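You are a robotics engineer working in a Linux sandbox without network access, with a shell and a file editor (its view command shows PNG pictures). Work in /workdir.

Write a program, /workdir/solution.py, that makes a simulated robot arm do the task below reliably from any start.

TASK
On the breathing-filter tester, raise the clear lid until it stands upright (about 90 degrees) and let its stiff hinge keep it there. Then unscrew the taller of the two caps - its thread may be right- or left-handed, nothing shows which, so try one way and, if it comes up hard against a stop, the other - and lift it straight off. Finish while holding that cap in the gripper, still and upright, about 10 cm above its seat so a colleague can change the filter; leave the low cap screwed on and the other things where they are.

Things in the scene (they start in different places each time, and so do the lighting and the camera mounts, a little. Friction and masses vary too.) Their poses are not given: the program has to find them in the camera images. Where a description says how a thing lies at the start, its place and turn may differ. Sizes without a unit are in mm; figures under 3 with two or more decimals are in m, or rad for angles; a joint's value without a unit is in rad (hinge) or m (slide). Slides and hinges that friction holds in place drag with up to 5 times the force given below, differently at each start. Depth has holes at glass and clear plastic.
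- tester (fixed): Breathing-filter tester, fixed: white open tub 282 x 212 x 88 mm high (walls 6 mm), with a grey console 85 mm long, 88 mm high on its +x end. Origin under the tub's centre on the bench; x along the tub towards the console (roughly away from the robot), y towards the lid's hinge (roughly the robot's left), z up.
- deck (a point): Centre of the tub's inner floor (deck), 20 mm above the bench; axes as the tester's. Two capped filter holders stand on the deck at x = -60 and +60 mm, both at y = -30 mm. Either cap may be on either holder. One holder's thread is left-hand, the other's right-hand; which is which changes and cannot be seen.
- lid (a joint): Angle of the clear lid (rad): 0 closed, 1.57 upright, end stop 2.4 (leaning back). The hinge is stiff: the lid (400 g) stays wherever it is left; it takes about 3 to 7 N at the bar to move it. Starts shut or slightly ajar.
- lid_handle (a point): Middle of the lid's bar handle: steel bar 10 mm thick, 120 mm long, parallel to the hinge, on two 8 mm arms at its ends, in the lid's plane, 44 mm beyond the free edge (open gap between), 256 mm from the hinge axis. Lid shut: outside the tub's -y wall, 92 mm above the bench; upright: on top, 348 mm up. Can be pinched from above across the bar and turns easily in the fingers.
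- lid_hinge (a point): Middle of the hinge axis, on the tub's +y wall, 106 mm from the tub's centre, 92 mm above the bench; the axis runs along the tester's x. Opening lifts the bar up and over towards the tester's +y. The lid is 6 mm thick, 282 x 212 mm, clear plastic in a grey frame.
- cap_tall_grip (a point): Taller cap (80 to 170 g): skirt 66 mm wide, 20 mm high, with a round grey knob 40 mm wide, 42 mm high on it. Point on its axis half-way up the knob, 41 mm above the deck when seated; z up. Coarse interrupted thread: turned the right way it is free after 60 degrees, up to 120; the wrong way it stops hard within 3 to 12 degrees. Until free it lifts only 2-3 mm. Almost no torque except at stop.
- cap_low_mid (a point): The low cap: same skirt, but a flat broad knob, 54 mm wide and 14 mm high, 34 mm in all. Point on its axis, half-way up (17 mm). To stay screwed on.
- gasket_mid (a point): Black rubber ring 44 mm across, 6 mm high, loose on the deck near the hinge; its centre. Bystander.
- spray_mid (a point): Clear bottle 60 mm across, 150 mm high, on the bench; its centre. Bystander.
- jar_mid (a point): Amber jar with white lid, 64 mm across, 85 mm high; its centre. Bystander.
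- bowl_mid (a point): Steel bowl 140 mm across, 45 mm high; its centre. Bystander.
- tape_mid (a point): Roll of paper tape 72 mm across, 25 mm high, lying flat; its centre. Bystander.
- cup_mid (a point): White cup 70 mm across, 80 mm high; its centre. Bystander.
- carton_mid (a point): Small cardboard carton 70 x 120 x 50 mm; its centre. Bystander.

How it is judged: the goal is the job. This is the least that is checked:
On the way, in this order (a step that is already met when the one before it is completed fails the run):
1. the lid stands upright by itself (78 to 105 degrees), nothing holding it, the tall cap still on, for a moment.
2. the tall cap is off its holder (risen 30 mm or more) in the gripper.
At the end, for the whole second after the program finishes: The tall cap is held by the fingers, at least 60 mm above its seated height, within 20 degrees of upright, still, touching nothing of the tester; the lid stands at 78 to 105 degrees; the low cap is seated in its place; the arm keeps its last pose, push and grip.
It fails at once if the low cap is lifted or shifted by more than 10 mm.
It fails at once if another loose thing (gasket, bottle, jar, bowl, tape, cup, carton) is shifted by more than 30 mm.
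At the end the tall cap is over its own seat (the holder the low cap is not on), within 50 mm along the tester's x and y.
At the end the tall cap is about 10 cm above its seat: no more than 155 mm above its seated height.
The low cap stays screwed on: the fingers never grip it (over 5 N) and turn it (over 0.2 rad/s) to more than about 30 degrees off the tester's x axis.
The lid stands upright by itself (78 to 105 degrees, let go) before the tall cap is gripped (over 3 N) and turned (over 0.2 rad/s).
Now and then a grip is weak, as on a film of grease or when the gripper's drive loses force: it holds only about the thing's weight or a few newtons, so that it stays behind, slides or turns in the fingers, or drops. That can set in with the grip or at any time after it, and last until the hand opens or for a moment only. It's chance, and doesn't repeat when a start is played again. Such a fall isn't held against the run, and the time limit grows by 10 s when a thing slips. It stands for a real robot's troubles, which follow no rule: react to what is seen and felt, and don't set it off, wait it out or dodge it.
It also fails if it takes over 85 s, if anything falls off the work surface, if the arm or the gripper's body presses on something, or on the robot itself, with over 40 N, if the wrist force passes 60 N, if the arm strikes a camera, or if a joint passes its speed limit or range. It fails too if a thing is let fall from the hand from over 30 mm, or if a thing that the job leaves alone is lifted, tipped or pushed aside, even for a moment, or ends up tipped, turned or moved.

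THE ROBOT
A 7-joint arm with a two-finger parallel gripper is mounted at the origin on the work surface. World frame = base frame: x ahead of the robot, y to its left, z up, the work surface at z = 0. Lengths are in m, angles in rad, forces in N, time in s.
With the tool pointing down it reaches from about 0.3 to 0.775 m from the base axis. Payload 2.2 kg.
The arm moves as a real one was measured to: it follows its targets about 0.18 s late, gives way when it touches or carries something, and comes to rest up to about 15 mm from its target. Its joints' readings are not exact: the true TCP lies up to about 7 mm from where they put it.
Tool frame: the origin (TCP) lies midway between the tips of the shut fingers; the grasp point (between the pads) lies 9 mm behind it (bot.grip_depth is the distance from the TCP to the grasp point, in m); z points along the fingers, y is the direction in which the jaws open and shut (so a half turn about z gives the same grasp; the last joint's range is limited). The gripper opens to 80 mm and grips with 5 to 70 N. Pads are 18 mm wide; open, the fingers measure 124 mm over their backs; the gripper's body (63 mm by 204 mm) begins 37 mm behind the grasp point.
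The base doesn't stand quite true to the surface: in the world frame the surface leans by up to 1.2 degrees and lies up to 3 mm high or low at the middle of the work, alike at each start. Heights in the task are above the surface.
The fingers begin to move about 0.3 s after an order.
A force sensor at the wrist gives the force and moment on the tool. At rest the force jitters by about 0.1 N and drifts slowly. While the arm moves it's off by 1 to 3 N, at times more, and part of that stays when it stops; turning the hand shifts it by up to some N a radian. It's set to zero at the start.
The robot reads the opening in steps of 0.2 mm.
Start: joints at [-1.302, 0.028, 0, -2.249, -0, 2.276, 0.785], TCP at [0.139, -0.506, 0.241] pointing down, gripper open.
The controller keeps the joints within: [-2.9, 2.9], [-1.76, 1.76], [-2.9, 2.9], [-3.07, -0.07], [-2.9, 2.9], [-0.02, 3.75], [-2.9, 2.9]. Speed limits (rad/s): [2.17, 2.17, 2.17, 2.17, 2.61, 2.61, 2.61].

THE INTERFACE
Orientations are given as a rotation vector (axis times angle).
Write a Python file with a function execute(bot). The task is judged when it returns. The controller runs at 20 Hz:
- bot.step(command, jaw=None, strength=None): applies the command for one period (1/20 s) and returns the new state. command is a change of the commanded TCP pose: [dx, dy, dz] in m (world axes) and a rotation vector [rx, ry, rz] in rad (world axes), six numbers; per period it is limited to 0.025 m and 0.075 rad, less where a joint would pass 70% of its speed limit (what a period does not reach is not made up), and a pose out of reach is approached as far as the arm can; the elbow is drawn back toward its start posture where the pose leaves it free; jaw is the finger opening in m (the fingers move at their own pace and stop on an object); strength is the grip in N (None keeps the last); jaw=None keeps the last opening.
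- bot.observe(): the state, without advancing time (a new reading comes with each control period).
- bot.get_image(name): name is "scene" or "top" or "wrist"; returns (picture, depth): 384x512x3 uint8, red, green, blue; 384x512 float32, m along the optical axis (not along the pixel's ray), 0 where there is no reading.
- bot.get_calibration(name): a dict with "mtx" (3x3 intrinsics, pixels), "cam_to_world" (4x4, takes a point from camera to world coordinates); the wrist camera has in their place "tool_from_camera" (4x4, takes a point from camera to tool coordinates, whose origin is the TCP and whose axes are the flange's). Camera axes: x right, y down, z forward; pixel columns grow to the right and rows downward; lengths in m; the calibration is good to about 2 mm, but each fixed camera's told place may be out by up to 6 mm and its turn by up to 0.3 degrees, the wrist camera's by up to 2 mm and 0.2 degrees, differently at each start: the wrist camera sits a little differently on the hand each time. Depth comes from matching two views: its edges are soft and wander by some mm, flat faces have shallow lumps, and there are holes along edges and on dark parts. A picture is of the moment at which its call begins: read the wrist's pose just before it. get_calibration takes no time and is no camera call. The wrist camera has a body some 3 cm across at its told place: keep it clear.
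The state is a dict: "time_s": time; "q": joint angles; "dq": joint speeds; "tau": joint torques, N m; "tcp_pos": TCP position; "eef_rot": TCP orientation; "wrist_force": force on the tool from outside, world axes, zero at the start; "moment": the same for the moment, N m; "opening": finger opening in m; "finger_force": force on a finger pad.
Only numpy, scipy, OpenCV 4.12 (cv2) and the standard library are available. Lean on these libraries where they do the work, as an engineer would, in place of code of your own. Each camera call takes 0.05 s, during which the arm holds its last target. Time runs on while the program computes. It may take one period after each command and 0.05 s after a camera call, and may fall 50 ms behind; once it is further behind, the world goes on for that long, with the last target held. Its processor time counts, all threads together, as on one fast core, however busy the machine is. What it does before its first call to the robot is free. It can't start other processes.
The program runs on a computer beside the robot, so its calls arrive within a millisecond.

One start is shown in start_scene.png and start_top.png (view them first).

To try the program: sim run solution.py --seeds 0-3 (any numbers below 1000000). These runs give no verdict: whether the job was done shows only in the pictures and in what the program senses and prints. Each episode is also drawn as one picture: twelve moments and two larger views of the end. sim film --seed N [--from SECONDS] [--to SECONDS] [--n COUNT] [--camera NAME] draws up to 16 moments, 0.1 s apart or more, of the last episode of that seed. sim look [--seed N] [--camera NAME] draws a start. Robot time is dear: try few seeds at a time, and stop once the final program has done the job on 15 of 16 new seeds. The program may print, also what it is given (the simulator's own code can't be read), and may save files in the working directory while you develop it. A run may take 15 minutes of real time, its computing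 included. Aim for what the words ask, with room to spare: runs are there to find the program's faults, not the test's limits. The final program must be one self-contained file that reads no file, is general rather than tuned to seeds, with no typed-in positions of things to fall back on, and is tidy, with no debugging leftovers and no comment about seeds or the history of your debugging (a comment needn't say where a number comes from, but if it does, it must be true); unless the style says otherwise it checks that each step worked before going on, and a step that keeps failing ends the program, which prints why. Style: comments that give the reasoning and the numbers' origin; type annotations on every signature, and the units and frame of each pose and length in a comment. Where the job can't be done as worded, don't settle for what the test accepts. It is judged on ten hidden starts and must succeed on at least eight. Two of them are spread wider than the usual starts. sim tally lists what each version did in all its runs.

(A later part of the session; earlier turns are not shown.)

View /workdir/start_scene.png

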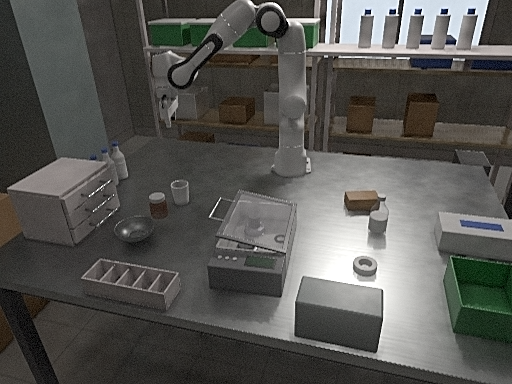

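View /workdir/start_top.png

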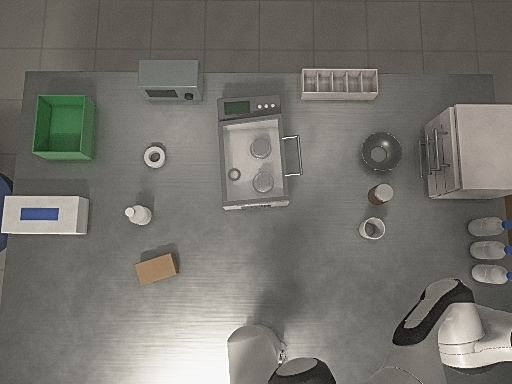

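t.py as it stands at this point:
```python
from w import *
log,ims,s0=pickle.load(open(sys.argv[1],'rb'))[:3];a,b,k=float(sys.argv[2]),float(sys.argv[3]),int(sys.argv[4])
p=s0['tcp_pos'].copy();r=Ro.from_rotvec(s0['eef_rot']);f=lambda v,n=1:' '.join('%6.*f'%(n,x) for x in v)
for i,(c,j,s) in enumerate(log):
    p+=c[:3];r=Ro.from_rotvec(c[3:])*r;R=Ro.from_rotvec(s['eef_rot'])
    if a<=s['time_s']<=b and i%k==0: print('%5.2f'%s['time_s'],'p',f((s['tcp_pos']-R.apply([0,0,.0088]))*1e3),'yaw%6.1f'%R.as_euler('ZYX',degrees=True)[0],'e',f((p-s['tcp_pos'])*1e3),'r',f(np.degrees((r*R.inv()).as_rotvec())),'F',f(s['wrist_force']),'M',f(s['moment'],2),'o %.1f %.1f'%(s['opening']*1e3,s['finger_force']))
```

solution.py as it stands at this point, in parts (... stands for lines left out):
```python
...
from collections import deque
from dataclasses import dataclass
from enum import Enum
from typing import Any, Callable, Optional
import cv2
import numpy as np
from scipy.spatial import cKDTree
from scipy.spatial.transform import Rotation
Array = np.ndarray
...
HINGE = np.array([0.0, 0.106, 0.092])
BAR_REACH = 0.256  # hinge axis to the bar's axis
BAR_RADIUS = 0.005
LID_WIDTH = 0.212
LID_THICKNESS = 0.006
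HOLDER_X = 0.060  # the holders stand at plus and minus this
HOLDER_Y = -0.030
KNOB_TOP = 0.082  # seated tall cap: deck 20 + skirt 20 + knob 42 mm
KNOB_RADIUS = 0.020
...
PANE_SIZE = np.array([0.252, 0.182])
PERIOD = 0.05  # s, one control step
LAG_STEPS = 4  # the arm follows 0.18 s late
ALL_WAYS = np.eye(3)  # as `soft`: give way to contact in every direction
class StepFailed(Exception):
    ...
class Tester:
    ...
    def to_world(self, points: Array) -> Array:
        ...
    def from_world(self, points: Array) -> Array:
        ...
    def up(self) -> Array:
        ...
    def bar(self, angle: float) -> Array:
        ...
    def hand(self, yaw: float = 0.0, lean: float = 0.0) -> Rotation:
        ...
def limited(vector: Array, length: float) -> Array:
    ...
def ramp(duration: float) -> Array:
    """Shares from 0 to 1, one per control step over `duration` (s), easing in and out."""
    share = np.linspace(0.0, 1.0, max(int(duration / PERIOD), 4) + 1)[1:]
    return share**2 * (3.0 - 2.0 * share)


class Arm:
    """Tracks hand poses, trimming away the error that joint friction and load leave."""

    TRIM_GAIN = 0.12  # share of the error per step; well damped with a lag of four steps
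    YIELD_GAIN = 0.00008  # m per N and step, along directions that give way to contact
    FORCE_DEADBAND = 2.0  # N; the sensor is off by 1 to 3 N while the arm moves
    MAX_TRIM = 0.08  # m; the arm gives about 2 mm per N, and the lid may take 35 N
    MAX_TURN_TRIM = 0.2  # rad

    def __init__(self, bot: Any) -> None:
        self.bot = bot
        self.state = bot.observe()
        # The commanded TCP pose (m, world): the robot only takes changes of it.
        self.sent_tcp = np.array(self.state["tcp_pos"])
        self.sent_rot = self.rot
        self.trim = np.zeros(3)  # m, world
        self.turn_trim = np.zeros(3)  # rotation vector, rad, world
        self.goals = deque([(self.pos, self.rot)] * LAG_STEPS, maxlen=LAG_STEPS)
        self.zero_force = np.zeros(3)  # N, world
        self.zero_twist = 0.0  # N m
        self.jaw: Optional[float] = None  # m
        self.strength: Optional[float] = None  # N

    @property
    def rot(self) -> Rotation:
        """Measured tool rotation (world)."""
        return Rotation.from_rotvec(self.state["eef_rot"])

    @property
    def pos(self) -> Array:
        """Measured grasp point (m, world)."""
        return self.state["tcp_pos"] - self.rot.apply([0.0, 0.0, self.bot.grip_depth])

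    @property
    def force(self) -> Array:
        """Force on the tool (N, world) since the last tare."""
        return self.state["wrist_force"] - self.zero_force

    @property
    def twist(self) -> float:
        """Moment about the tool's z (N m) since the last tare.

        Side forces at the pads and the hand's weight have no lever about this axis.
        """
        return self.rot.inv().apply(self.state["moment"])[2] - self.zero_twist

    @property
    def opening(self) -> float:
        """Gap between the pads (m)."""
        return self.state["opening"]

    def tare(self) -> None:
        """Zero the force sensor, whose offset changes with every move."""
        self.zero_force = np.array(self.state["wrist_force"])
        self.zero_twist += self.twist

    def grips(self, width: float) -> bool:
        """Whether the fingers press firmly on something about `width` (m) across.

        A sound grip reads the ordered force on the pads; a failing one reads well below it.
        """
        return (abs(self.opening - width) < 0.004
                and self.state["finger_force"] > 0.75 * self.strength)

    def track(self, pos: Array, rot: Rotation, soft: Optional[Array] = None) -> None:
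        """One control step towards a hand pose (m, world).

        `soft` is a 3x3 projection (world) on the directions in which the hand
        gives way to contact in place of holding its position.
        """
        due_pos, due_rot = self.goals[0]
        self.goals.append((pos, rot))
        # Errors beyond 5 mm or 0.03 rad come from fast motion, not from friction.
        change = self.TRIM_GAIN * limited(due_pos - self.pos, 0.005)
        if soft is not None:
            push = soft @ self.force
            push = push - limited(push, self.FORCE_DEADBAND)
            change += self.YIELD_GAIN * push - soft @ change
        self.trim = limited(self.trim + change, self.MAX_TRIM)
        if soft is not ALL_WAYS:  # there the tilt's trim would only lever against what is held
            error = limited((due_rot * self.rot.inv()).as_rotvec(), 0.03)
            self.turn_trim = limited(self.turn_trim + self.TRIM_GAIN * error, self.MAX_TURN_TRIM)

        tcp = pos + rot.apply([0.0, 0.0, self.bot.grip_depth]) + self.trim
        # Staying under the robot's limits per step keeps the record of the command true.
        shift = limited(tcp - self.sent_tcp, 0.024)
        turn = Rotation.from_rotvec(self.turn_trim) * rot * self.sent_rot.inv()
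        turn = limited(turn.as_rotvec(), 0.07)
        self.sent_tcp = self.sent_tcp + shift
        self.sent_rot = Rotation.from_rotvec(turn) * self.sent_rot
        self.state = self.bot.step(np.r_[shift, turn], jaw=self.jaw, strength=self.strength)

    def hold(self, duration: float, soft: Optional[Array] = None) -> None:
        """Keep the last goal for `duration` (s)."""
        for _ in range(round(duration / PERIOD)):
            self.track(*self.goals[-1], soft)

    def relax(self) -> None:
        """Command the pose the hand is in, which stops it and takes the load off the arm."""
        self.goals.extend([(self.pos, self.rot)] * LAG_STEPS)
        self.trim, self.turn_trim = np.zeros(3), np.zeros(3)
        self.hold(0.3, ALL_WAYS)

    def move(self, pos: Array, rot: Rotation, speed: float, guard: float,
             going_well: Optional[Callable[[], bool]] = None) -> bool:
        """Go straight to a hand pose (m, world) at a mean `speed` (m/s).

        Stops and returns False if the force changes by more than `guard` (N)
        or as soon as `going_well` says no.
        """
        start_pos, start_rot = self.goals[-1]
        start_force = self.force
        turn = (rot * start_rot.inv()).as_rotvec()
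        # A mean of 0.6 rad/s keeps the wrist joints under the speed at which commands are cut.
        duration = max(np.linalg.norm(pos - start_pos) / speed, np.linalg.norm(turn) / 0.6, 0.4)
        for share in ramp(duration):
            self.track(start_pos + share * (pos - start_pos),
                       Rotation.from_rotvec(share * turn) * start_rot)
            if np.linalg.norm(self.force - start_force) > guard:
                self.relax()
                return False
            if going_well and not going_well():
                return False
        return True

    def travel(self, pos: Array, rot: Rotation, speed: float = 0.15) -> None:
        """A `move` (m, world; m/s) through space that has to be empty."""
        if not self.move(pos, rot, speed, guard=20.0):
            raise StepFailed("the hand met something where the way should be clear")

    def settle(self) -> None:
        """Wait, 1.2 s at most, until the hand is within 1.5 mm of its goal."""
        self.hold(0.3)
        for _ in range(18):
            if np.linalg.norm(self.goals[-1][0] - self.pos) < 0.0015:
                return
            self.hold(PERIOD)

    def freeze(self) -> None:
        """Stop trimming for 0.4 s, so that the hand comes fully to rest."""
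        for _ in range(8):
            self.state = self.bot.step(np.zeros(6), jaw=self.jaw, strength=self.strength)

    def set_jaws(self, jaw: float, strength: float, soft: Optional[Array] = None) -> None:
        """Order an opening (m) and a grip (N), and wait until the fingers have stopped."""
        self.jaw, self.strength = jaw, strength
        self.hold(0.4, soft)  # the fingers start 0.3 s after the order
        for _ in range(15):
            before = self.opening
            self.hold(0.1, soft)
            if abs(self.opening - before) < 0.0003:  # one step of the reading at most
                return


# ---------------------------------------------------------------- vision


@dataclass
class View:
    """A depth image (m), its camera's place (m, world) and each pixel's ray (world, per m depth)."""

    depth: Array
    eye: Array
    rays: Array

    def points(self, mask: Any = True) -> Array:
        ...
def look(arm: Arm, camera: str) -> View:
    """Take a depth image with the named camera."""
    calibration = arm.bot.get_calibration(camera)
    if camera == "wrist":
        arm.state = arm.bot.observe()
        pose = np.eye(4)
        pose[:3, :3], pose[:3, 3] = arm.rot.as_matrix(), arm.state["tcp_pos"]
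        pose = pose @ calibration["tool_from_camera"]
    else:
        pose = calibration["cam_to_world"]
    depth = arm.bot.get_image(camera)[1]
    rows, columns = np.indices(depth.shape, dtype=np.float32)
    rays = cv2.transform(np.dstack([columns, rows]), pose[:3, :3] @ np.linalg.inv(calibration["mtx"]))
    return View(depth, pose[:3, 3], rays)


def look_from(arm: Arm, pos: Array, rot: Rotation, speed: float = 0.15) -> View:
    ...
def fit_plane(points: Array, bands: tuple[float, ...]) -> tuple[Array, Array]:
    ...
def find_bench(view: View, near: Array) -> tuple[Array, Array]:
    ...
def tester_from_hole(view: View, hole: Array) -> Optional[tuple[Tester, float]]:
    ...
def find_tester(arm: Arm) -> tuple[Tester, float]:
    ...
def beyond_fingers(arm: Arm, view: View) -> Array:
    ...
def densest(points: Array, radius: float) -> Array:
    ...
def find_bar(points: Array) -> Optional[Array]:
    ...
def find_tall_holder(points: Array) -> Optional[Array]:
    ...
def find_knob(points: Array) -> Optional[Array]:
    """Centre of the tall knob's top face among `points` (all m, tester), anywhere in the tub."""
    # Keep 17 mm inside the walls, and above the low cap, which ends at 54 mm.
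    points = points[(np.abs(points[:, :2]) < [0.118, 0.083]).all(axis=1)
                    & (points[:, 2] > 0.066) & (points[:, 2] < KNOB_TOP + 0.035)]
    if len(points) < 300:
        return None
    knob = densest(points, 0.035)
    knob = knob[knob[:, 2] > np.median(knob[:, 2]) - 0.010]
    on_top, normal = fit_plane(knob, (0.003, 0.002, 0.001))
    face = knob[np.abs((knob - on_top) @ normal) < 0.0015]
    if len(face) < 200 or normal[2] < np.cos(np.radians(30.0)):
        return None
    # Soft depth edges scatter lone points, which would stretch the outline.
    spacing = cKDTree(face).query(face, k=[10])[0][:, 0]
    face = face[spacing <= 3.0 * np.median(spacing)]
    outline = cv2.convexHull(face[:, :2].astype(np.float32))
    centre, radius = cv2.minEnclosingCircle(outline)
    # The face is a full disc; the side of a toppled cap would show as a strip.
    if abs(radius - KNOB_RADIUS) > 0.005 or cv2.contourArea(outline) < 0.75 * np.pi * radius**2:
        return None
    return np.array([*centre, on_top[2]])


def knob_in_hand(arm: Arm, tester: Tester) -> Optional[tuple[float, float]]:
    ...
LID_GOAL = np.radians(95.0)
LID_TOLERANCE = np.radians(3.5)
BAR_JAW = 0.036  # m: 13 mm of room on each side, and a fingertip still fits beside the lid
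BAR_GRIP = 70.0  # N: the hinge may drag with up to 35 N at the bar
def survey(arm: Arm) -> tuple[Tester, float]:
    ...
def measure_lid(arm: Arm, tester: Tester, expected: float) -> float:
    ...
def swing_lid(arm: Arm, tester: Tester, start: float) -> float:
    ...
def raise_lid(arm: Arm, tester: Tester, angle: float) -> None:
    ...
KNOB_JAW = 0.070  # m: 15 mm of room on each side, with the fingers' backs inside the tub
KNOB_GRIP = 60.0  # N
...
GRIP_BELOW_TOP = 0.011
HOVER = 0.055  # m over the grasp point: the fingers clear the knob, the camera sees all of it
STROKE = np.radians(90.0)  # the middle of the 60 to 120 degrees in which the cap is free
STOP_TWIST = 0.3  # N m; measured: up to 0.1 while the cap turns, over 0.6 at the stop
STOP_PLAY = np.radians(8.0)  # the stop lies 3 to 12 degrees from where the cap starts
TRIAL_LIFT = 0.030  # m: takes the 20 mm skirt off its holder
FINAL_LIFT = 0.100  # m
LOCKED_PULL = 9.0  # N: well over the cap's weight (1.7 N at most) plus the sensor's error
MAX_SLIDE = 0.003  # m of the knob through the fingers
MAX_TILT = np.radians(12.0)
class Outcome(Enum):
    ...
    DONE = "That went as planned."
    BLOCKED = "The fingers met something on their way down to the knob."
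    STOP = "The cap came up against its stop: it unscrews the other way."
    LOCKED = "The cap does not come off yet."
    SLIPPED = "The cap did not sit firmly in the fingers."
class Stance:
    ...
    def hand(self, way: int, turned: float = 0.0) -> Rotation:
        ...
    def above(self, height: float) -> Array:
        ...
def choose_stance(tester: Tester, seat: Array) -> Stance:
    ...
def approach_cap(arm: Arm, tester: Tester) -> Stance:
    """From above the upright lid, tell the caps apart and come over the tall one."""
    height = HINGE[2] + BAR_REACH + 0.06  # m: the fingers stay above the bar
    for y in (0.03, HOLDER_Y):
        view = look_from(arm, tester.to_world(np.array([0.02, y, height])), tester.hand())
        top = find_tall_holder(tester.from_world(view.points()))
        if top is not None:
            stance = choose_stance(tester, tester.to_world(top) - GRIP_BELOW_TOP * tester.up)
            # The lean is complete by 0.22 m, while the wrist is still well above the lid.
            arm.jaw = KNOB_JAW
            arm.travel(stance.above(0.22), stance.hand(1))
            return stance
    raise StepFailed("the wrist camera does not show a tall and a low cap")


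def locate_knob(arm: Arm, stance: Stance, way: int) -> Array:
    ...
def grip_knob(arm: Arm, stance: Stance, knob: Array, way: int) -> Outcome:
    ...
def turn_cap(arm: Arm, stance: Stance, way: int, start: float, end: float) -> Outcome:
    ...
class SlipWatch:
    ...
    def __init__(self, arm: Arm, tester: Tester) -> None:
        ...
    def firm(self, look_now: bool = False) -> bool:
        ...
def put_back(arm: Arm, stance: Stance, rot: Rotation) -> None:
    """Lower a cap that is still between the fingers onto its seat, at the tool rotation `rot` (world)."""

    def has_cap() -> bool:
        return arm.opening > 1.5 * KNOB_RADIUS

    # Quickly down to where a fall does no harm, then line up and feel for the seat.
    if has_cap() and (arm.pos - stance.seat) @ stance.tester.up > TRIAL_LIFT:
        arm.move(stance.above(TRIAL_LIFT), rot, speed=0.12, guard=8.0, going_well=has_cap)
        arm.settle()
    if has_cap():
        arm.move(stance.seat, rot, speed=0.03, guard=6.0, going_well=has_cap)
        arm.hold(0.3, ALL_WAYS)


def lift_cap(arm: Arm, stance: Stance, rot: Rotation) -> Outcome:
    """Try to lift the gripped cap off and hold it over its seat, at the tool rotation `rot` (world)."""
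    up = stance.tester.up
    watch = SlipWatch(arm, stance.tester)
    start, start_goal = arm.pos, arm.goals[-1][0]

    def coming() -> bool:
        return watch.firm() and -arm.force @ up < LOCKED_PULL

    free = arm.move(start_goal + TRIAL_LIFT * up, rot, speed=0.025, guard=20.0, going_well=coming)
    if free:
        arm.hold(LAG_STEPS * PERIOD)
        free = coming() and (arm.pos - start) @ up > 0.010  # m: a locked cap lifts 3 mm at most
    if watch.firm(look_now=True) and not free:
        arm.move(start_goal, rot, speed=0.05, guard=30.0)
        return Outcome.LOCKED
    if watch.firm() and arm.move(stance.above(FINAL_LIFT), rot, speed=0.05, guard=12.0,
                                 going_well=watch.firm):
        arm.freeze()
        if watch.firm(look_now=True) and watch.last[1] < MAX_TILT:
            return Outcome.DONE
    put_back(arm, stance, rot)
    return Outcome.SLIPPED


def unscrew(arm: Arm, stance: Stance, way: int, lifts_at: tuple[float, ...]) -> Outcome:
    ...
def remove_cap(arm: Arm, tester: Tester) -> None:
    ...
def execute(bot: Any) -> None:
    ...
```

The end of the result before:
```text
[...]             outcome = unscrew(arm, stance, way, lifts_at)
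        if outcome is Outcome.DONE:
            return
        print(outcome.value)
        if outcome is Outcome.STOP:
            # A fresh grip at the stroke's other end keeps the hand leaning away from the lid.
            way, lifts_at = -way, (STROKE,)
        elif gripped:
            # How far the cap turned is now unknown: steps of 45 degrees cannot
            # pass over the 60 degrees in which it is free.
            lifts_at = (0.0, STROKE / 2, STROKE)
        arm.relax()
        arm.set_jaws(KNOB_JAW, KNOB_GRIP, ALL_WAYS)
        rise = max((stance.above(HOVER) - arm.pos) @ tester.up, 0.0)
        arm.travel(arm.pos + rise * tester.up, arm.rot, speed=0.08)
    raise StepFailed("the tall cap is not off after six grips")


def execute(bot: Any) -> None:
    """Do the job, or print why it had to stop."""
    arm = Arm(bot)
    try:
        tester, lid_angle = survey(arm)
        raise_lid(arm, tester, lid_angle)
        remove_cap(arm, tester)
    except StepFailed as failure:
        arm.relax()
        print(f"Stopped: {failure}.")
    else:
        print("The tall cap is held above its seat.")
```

```bash
cd /workdir; python3 - <<'E'
s=open('solution.py').read()
def rep(a,b):
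    global s
    assert s.count(a)==1,a
    s=s.replace(a,b)
rep("# Keep 17 mm inside the walls, and above the low cap, which ends at 54 mm.","# Keep over 20 mm inside the walls, more than the tester's pose is out by,\n    # and above the low cap, which ends at 54 mm.")
rep("[0.118, 0.083]","[0.110, 0.078]")
rep("A depth image (m), its camera's place (m, world) and each pixel's ray (world, per m depth).","A depth image (m), the camera's place (m, world), the pixels' rays (world, per m depth).")
rep("""into a stroke; `way` 1 is anticlockwise from above.\"\"\"""","""into a stroke.

        `way` is 1 for anticlockwise, seen from above, and -1 for clockwise.
        \"\"\"""")
rep("Lower a cap that is still between the fingers onto its seat, at the tool rotation `rot` (world).","Lower the cap onto its seat, if it is still in the fingers; `rot`: tool rotation (world).")
rep("Try to lift the gripped cap off and hold it over its seat, at the tool rotation `rot` (world).","Try to lift the gripped cap off and hold it over its seat; `rot`: tool rotation (world).")
rep("""    rays = cv2.transform(np.dstack([columns, rows]), pose[:3, :3] @ np.linalg.inv(calibration["mtx"]))
""","""    pixel_to_ray = pose[:3, :3] @ np.linalg.inv(calibration["mtx"])
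    rays = cv2.transform(np.dstack([columns, rows]), pixel_to_ray)
""")
rep("        if soft is not ALL_WAYS:  # there the tilt's trim would only lever against what is held\n","        # A hand that gives way all round is led by what it holds: don't lever against that.\n        if soft is not ALL_WAYS:\n")
rep("""            # The lean is complete by 0.22 m, while the wrist is still well above the lid.
            arm.jaw = KNOB_JAW
""","""            arm.jaw = KNOB_JAW
            # The lean is complete 0.22 m over the seat, with the wrist still well above the lid.
""")
open('solution.py','w').write(s)
E
python3 t.py data/r17260015.pk 39.2 41 1
sim run solution.py --seeds 100-107 | grep -v printed | tee fin1.txt
cat > mont.py <<'E'
import sys,re,cv2,numpy as np
o=[]
for f in re.findall(r'/workdir/pics/\S+png',sys.stdin.read()):
    I=cv2.imread(f);x=np.hstack([cv2.resize(I[450:675,900:],(400,300)),cv2.resize(I[675:],(800,300),interpolation=cv2.INTER_AREA)]);x=np.hstack([x[:,80:320],x[:,400:800],x[:,840:1160]]);cv2.putText(x,f[-7:-4],(5,40),0,.9,(0,255,255),2);o.append(x)
if len(o)%2:o.append(o[0]*0)
cv2.imwrite('w.png',np.vstack([np.hstack(o[i:i+2]) for i in range(0,len(o),2)]))
E
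python3 mont.py < fin1.txt
```

View /workdir/w.png

```text
39.20 p  621.4  -49.9  159.5 yaw  62.1 e  -10.5   -0.3   14.2 r   -0.2    1.0   -0.5 F    0.2    0.2   -1.7 M  -0.55   0.32   0.00 o 39.2 60.0
39.25 p  621.1  -49.8  161.8 yaw  62.1 e  -10.4   -0.4   13.8 r   -0.2    1.0   -0.5 F    0.1    0.6   -2.2 M  -0.56   0.32   0.01 o 39.2 60.0
39.30 p  620.9  -49.6  164.0 yaw  62.1 e  -10.2   -0.5   13.2 r   -0.2    1.0   -0.5 F    0.0    0.1   -1.6 M  -0.56   0.31   0.00 o 39.2 60.0
39.40 p  620.4  -49.3  168.0 yaw  62.1 e   -9.9   -0.7   10.5 r   -0.2    0.9   -0.5 F    0.5   -0.5   -1.6 M  -0.55   0.31   0.01 o 39.2 60.0
39.45 p  620.3  -49.2  169.6 yaw  62.1 e   -9.7   -0.8    9.5 r   -0.2    0.9   -0.5 F   -0.1    0.4   -1.8 M  -0.55   0.32   0.00 o 39.2 60.0
39.50 p  620.1  -49.1  170.8 yaw  62.1 e   -9.5   -0.9    8.3 r   -0.2    0.9   -0.5 F    0.3    0.2   -1.1 M  -0.56   0.31   0.00 o 39.2 60.0
39.55 p  619.9  -49.1  171.8 yaw  62.1 e   -9.3   -1.0    7.4 r   -0.2    0.9   -0.5 F    0.5   -0.1   -0.9 M  -0.57   0.32   0.00 o 39.2 60.0
39.60 p  619.8  -49.1  172.4 yaw  62.1 e   -9.2   -1.0    6.7 r   -0.2    0.9   -0.5 F    0.4    0.3   -1.2 M  -0.55   0.31   0.00 o 39.2 60.0
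39.65 p  619.7  -49.0  172.8 yaw  62.1 e   -9.1   -1.0    6.4 r   -0.2    0.9   -0.5 F    0.5    0.0   -1.5 M  -0.55   0.32   0.01 o 39.2 60.0
39.70 p  619.6  -49.1  172.9 yaw  62.1 e   -9.0   -1.0    6.3 r   -0.2    0.9   -0.5 F    0.5    0.2   -1.6 M  -0.55   0.31  -0.00 o 39.2 60.0
39.75 p  619.5  -49.1  172.8 yaw  62.1 e   -8.9   -1.0    6.3 r   -0.2    0.9   -0.5 F    0.7    0.2   -1.4 M  -0.56   0.32   0.01 o 39.2 60.0
39.80 p  619.4  -49.1  172.7 yaw  62.1 e   -8.7   -1.0    6.5 r   -0.2    0.9   -0.5 F    0.4    0.1   -1.3 M  -0.56   0.31   0.01 o 39.2 60.0
39.85 p  619.2  -49.1  172.6 yaw  62.1 e   -8.6   -1.0    6.6 r   -0.2    0.9   -0.5 F    0.5    0.2   -1.4 M  -0.56   0.31   0.01 o 39.2 60.0
39.90 p  619.1  -49.1  172.5 yaw  62.0 e   -8.5   -1.0    6.7 r   -0.2    0.9   -0.5 F    0.6    0.0   -1.7 M  -0.56   0.32  -0.01 o 39.2 60.0
seed 100: ran (48.45 s)
  peaks (forces smoothed over 0.04 s; joint_speed as a share of its limit): {'wrist_N': 11.32, 'joint_speed': 0.42}
    The lid stands at 95 degrees.
    The cap came up against its stop: it unscrews the other way.
    The cap did not sit firmly in the fingers.
    The tall cap is held above its seat.
seed 101: ran (40.35 s)
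  peaks (forces smoothed over 0.04 s; joint_speed as a share of its limit): {'wrist_N': 9.42, 'joint_speed': 0.5}
    The lid stands at 95 degrees.
    The cap came up against its stop: it unscrews the other way.
    The tall cap is held above its seat.
seed 102: ran (30.8 s)
  peaks (forces smoothed over 0.04 s; joint_speed as a share of its limit): {'wrist_N': 8.66, 'joint_speed': 0.51}
    The lid stands at 95 degrees.
    The tall cap is held above its seat.
seed 103: ran (39.9 s)
  peaks (forces smoothed over 0.04 s; joint_speed as a share of its limit): {'wrist_N': 9.25, 'joint_speed': 0.55}
    The lid stands at 94 degrees.
    The cap came up against its stop: it unscrews the other way.
    The tall cap is held above its seat.
seed 104: ran (30.9 s)
  peaks (forces smoothed over 0.04 s; joint_speed as a share of its limit): {'wrist_N': 9.01, 'joint_speed': 0.49}
    The lid stands at 95 degrees.
    The tall cap is held above its seat.
seed 105: ran (30.4 s)
  peaks (forces smoothed over 0.04 s; joint_speed as a share of its limit): {'wrist_N': 8.92, 'joint_speed': 0.5}
    The lid stands at 95 degrees.
    The tall cap is held above its seat.
seed 106: ran (46.0 s)
  peaks (forces smoothed over 0.04 s; joint_speed as a share of its limit): {'wrist_N': 10.69, 'joint_speed': 0.5}
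    The lid stands at 95 degrees.
    The cap did not sit firmly in the fingers.
    The cap came up against its stop: it unscrews the other way.
    The tall cap is held above its seat.
seed 107: ran (40.6 s)
  peaks (forces smoothed over 0.04 s; joint_speed as a share of its limit): {'wrist_N': 9.46, 'joint_speed': 0.54}
    The lid stands at 94 degrees.
    The cap came up against its stop: it unscrews the other way.
    The tall cap is held above its seat.
seed 100 drawn, picture: /workdir/pics/film_37_100.png
seed 101 drawn, picture: /workdir/pics/film_37_101.png
seed 102 drawn, picture: /workdir/pics/film_37_102.png
seed 103 drawn, picture: /workdir/pics/film_37_103.png
seed 104 drawn, picture: /workdir/pics/film_37_104.png
seed 105 drawn, picture: /workdir/pics/film_37_105.png
seed 106 drawn, picture: /workdir/pics/film_37_106.png
seed 107 drawn, picture: /workdir/pics/film_37_107.png
8 run
```

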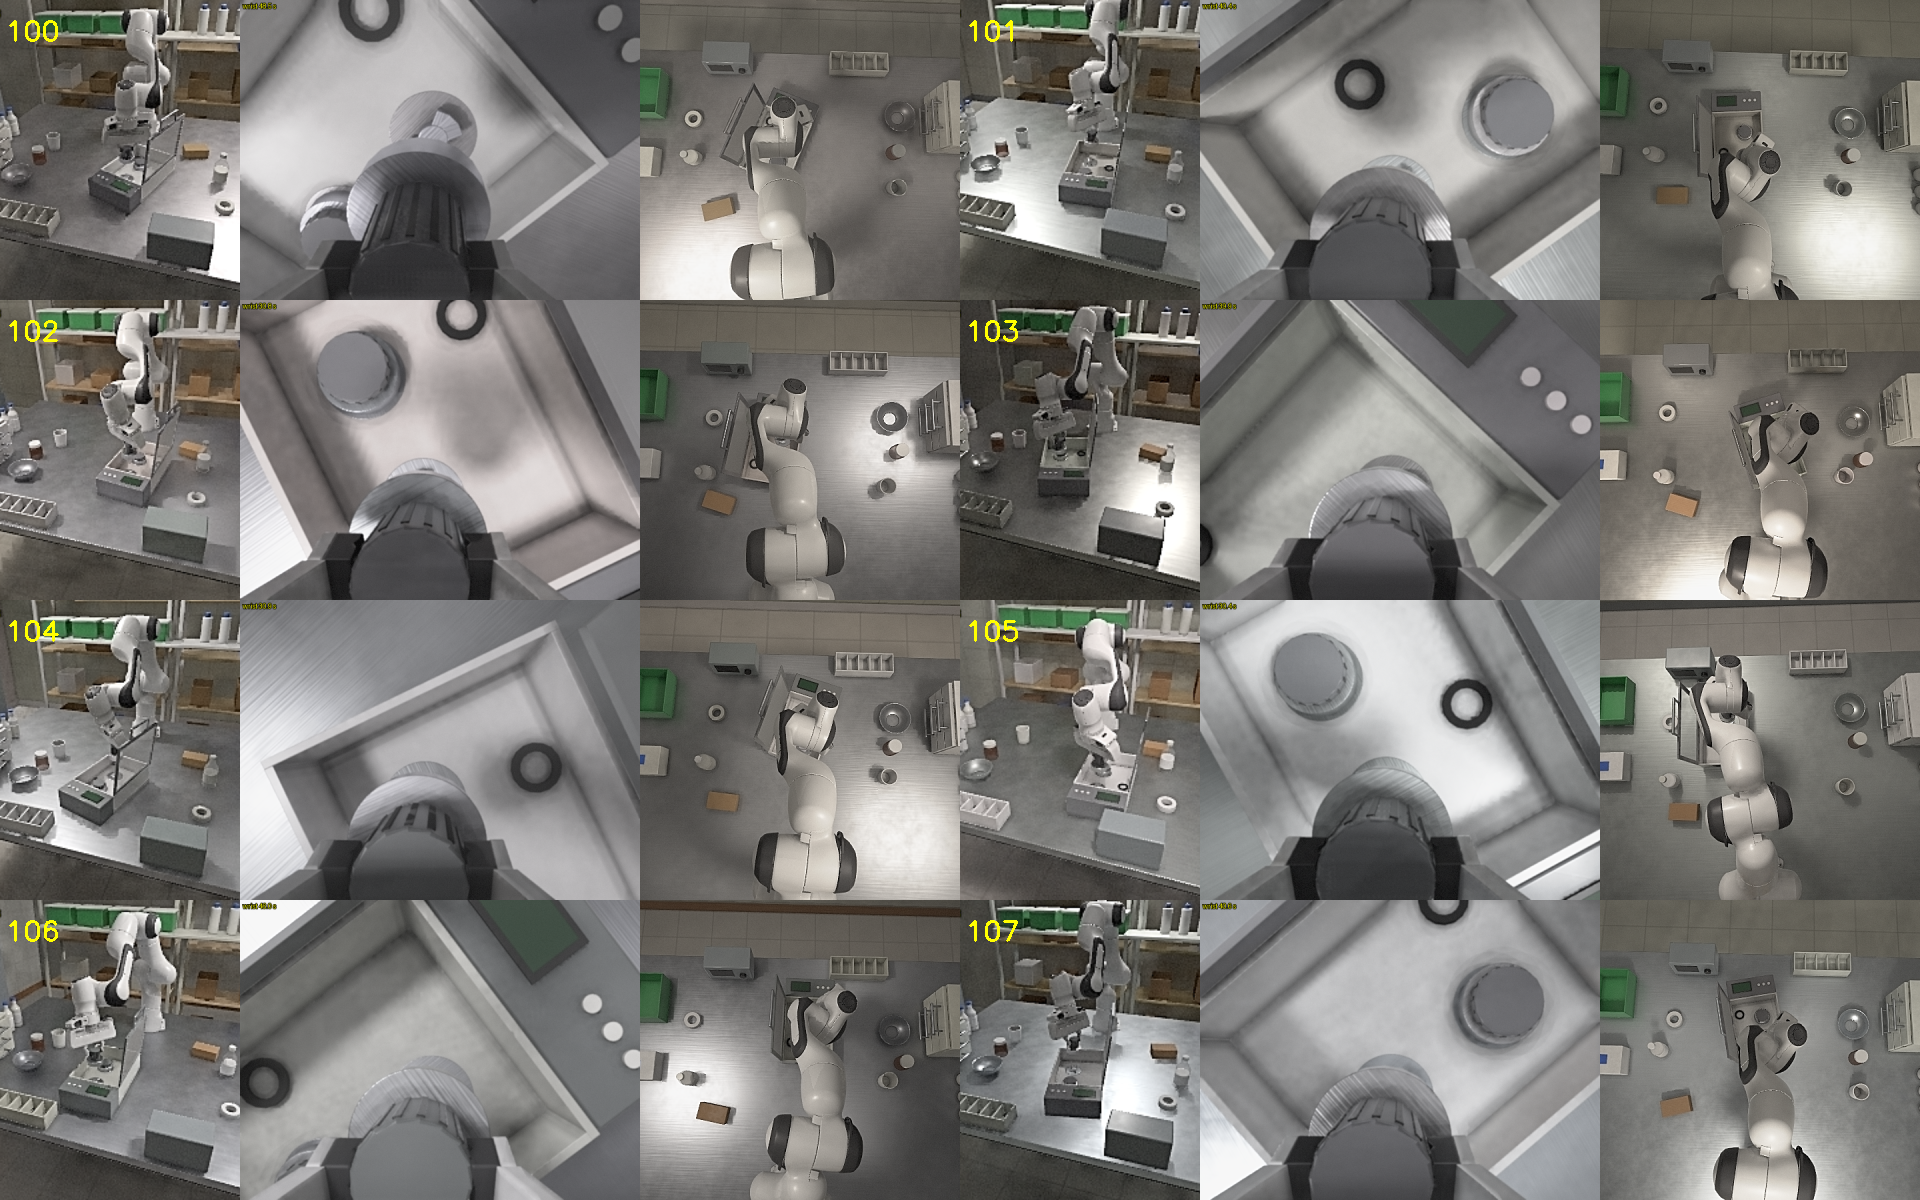

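```bash
cd /workdir; sim run solution.py --seeds 108-115 | grep -v printed | tee fin2.txt; python3 mont.py < fin2.txt; sim tally solution.py
```

View /workdir/w.png

```text
seed 108: ran (40.25 s)
  peaks (forces smoothed over 0.04 s; joint_speed as a share of its limit): {'wrist_N': 9.16, 'joint_speed': 0.53}
    The lid stands at 95 degrees.
    The cap came up against its stop: it unscrews the other way.
    The tall cap is held above its seat.
seed 109: ran (30.75 s)
  peaks (forces smoothed over 0.04 s; joint_speed as a share of its limit): {'wrist_N': 9.14, 'joint_speed': 0.51}
    The lid stands at 94 degrees.
    The tall cap is held above its seat.
seed 110: ran (40.35 s)
  peaks (forces smoothed over 0.04 s; joint_speed as a share of its limit): {'wrist_N': 9.14, 'joint_speed': 0.51}
    The lid stands at 95 degrees.
    The cap came up against its stop: it unscrews the other way.
    The tall cap is held above its seat.
seed 111: ran (45.25 s)
  peaks (forces smoothed over 0.04 s; joint_speed as a share of its limit): {'wrist_N': 12.01, 'joint_speed': 0.52}
    The lid stands at 95 degrees.
    The cap did not sit firmly in the fingers.
    The cap did not sit firmly in the fingers.
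    The tall cap is held above its seat.
seed 112: ran (30.2 s)
  peaks (forces smoothed over 0.04 s; joint_speed as a share of its limit): {'wrist_N': 11.4, 'joint_speed': 0.35}
    The lid stands at 95 degrees.
    The tall cap is held above its seat.
seed 113: ran (29.85 s)
  peaks (forces smoothed over 0.04 s; joint_speed as a share of its limit): {'wrist_N': 9.45, 'joint_speed': 0.53}
    The lid stands at 94 degrees.
    The tall cap is held above its seat.
seed 114: ran (30.1 s)
  peaks (forces smoothed over 0.04 s; joint_speed as a share of its limit): {'wrist_N': 9.23, 'joint_speed': 0.54}
    The lid stands at 95 degrees.
    The tall cap is held above its seat.
seed 115: ran (30.15 s)
  peaks (forces smoothed over 0.04 s; joint_speed as a share of its limit): {'wrist_N': 9.82, 'joint_speed': 0.55}
    The lid stands at 95 degrees.
    The tall cap is held above its seat.
seed 108 drawn, picture: /workdir/pics/film_45_108.png
seed 109 drawn, picture: /workdir/pics/film_45_109.png
seed 110 drawn, picture: /workdir/pics/film_45_110.png
seed 111 drawn, picture: /workdir/pics/film_45_111.png
seed 112 drawn, picture: /workdir/pics/film_45_112.png
seed 113 drawn, picture: /workdir/pics/film_45_113.png
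seed 114 drawn, picture: /workdir/pics/film_45_114.png
seed 115 drawn, picture: /workdir/pics/film_45_115.png
8 run
version 1, grab.py: 6 runs, on seeds 0-5; peak wrist force 0 N, highest fall 0 mm, largest shift of a thing to be left alone 0 mm
version 2, ex.py: 2 runs, on seeds 0-1; peak wrist force 1 N, highest fall 0 mm, largest shift of a thing to be left alone 0 mm
version 3, dev.py: 2 runs, on seeds 0-1; peak wrist force 15 N, highest fall 0 mm, largest shift of a thing to be left alone 0 mm
version 4, dev.py: 4 runs, on seeds 2-5; peak wrist force 11 N, highest fall 0 mm, largest shift of a thing to be left alone 0 mm
version 5, f_drop.py: 3 runs, on seeds 6-8; peak wrist force 16 N, highest fall 64 mm, largest shift of a thing to be left alone 0 mm
version 6, f_weak.py: 2 runs, on seeds 9-10; peak wrist force 18 N, highest fall 0 mm, largest shift of a thing to be left alone 0 mm
version 7, f_turn.py: 2 runs, on seeds 2-3; peak wrist force 11 N, highest fall 0 mm, largest shift of a thing to be left alone 0 mm
version 8, dev.py: 8 runs, on seeds 10-17; peak wrist force 11 N, highest fall 0 mm, largest shift of a thing to be left alone 0 mm
version 9, solution.py as it stands: 16 runs, on seeds 100-115; peak wrist force 12 N, highest fall 0 mm, largest shift of a thing to be left alone 0 mm
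```

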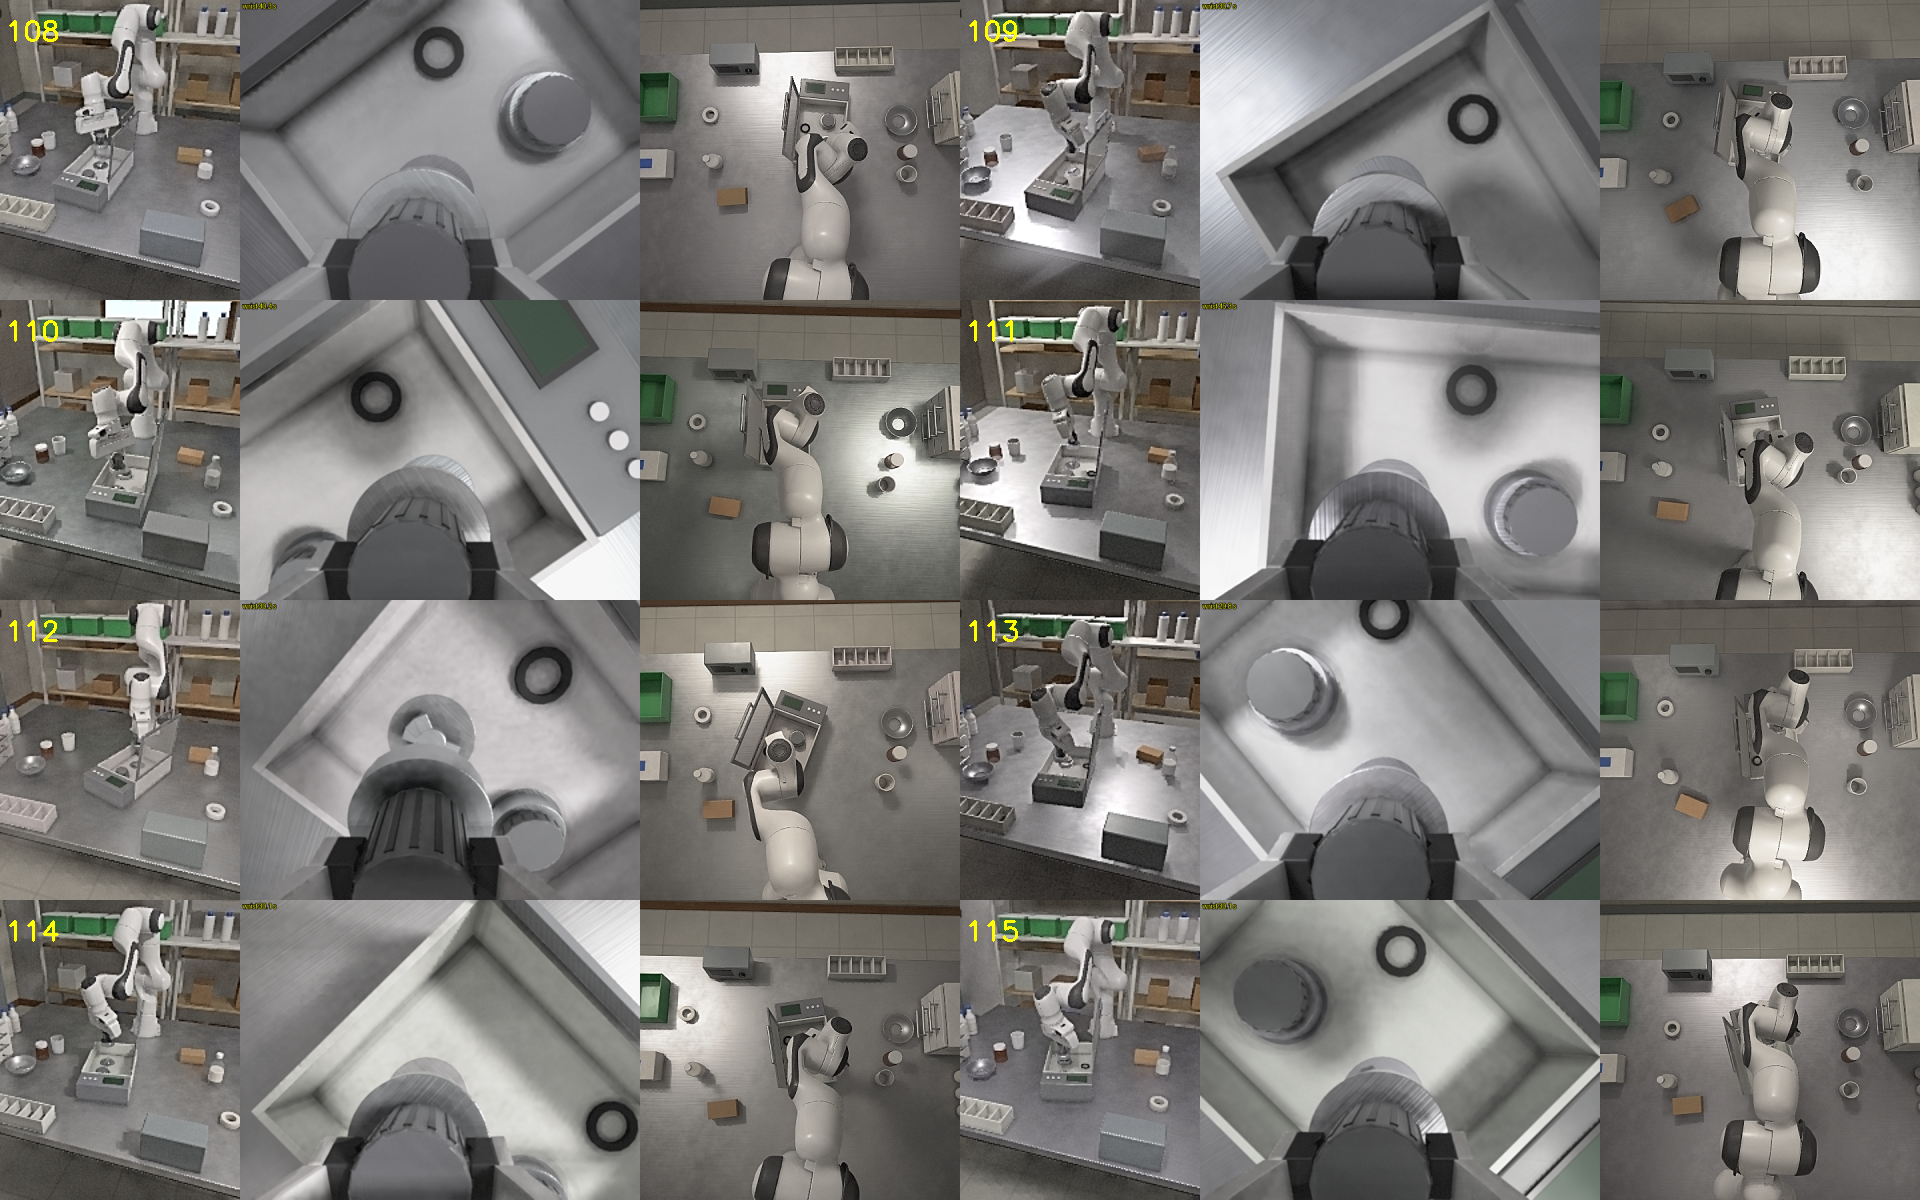

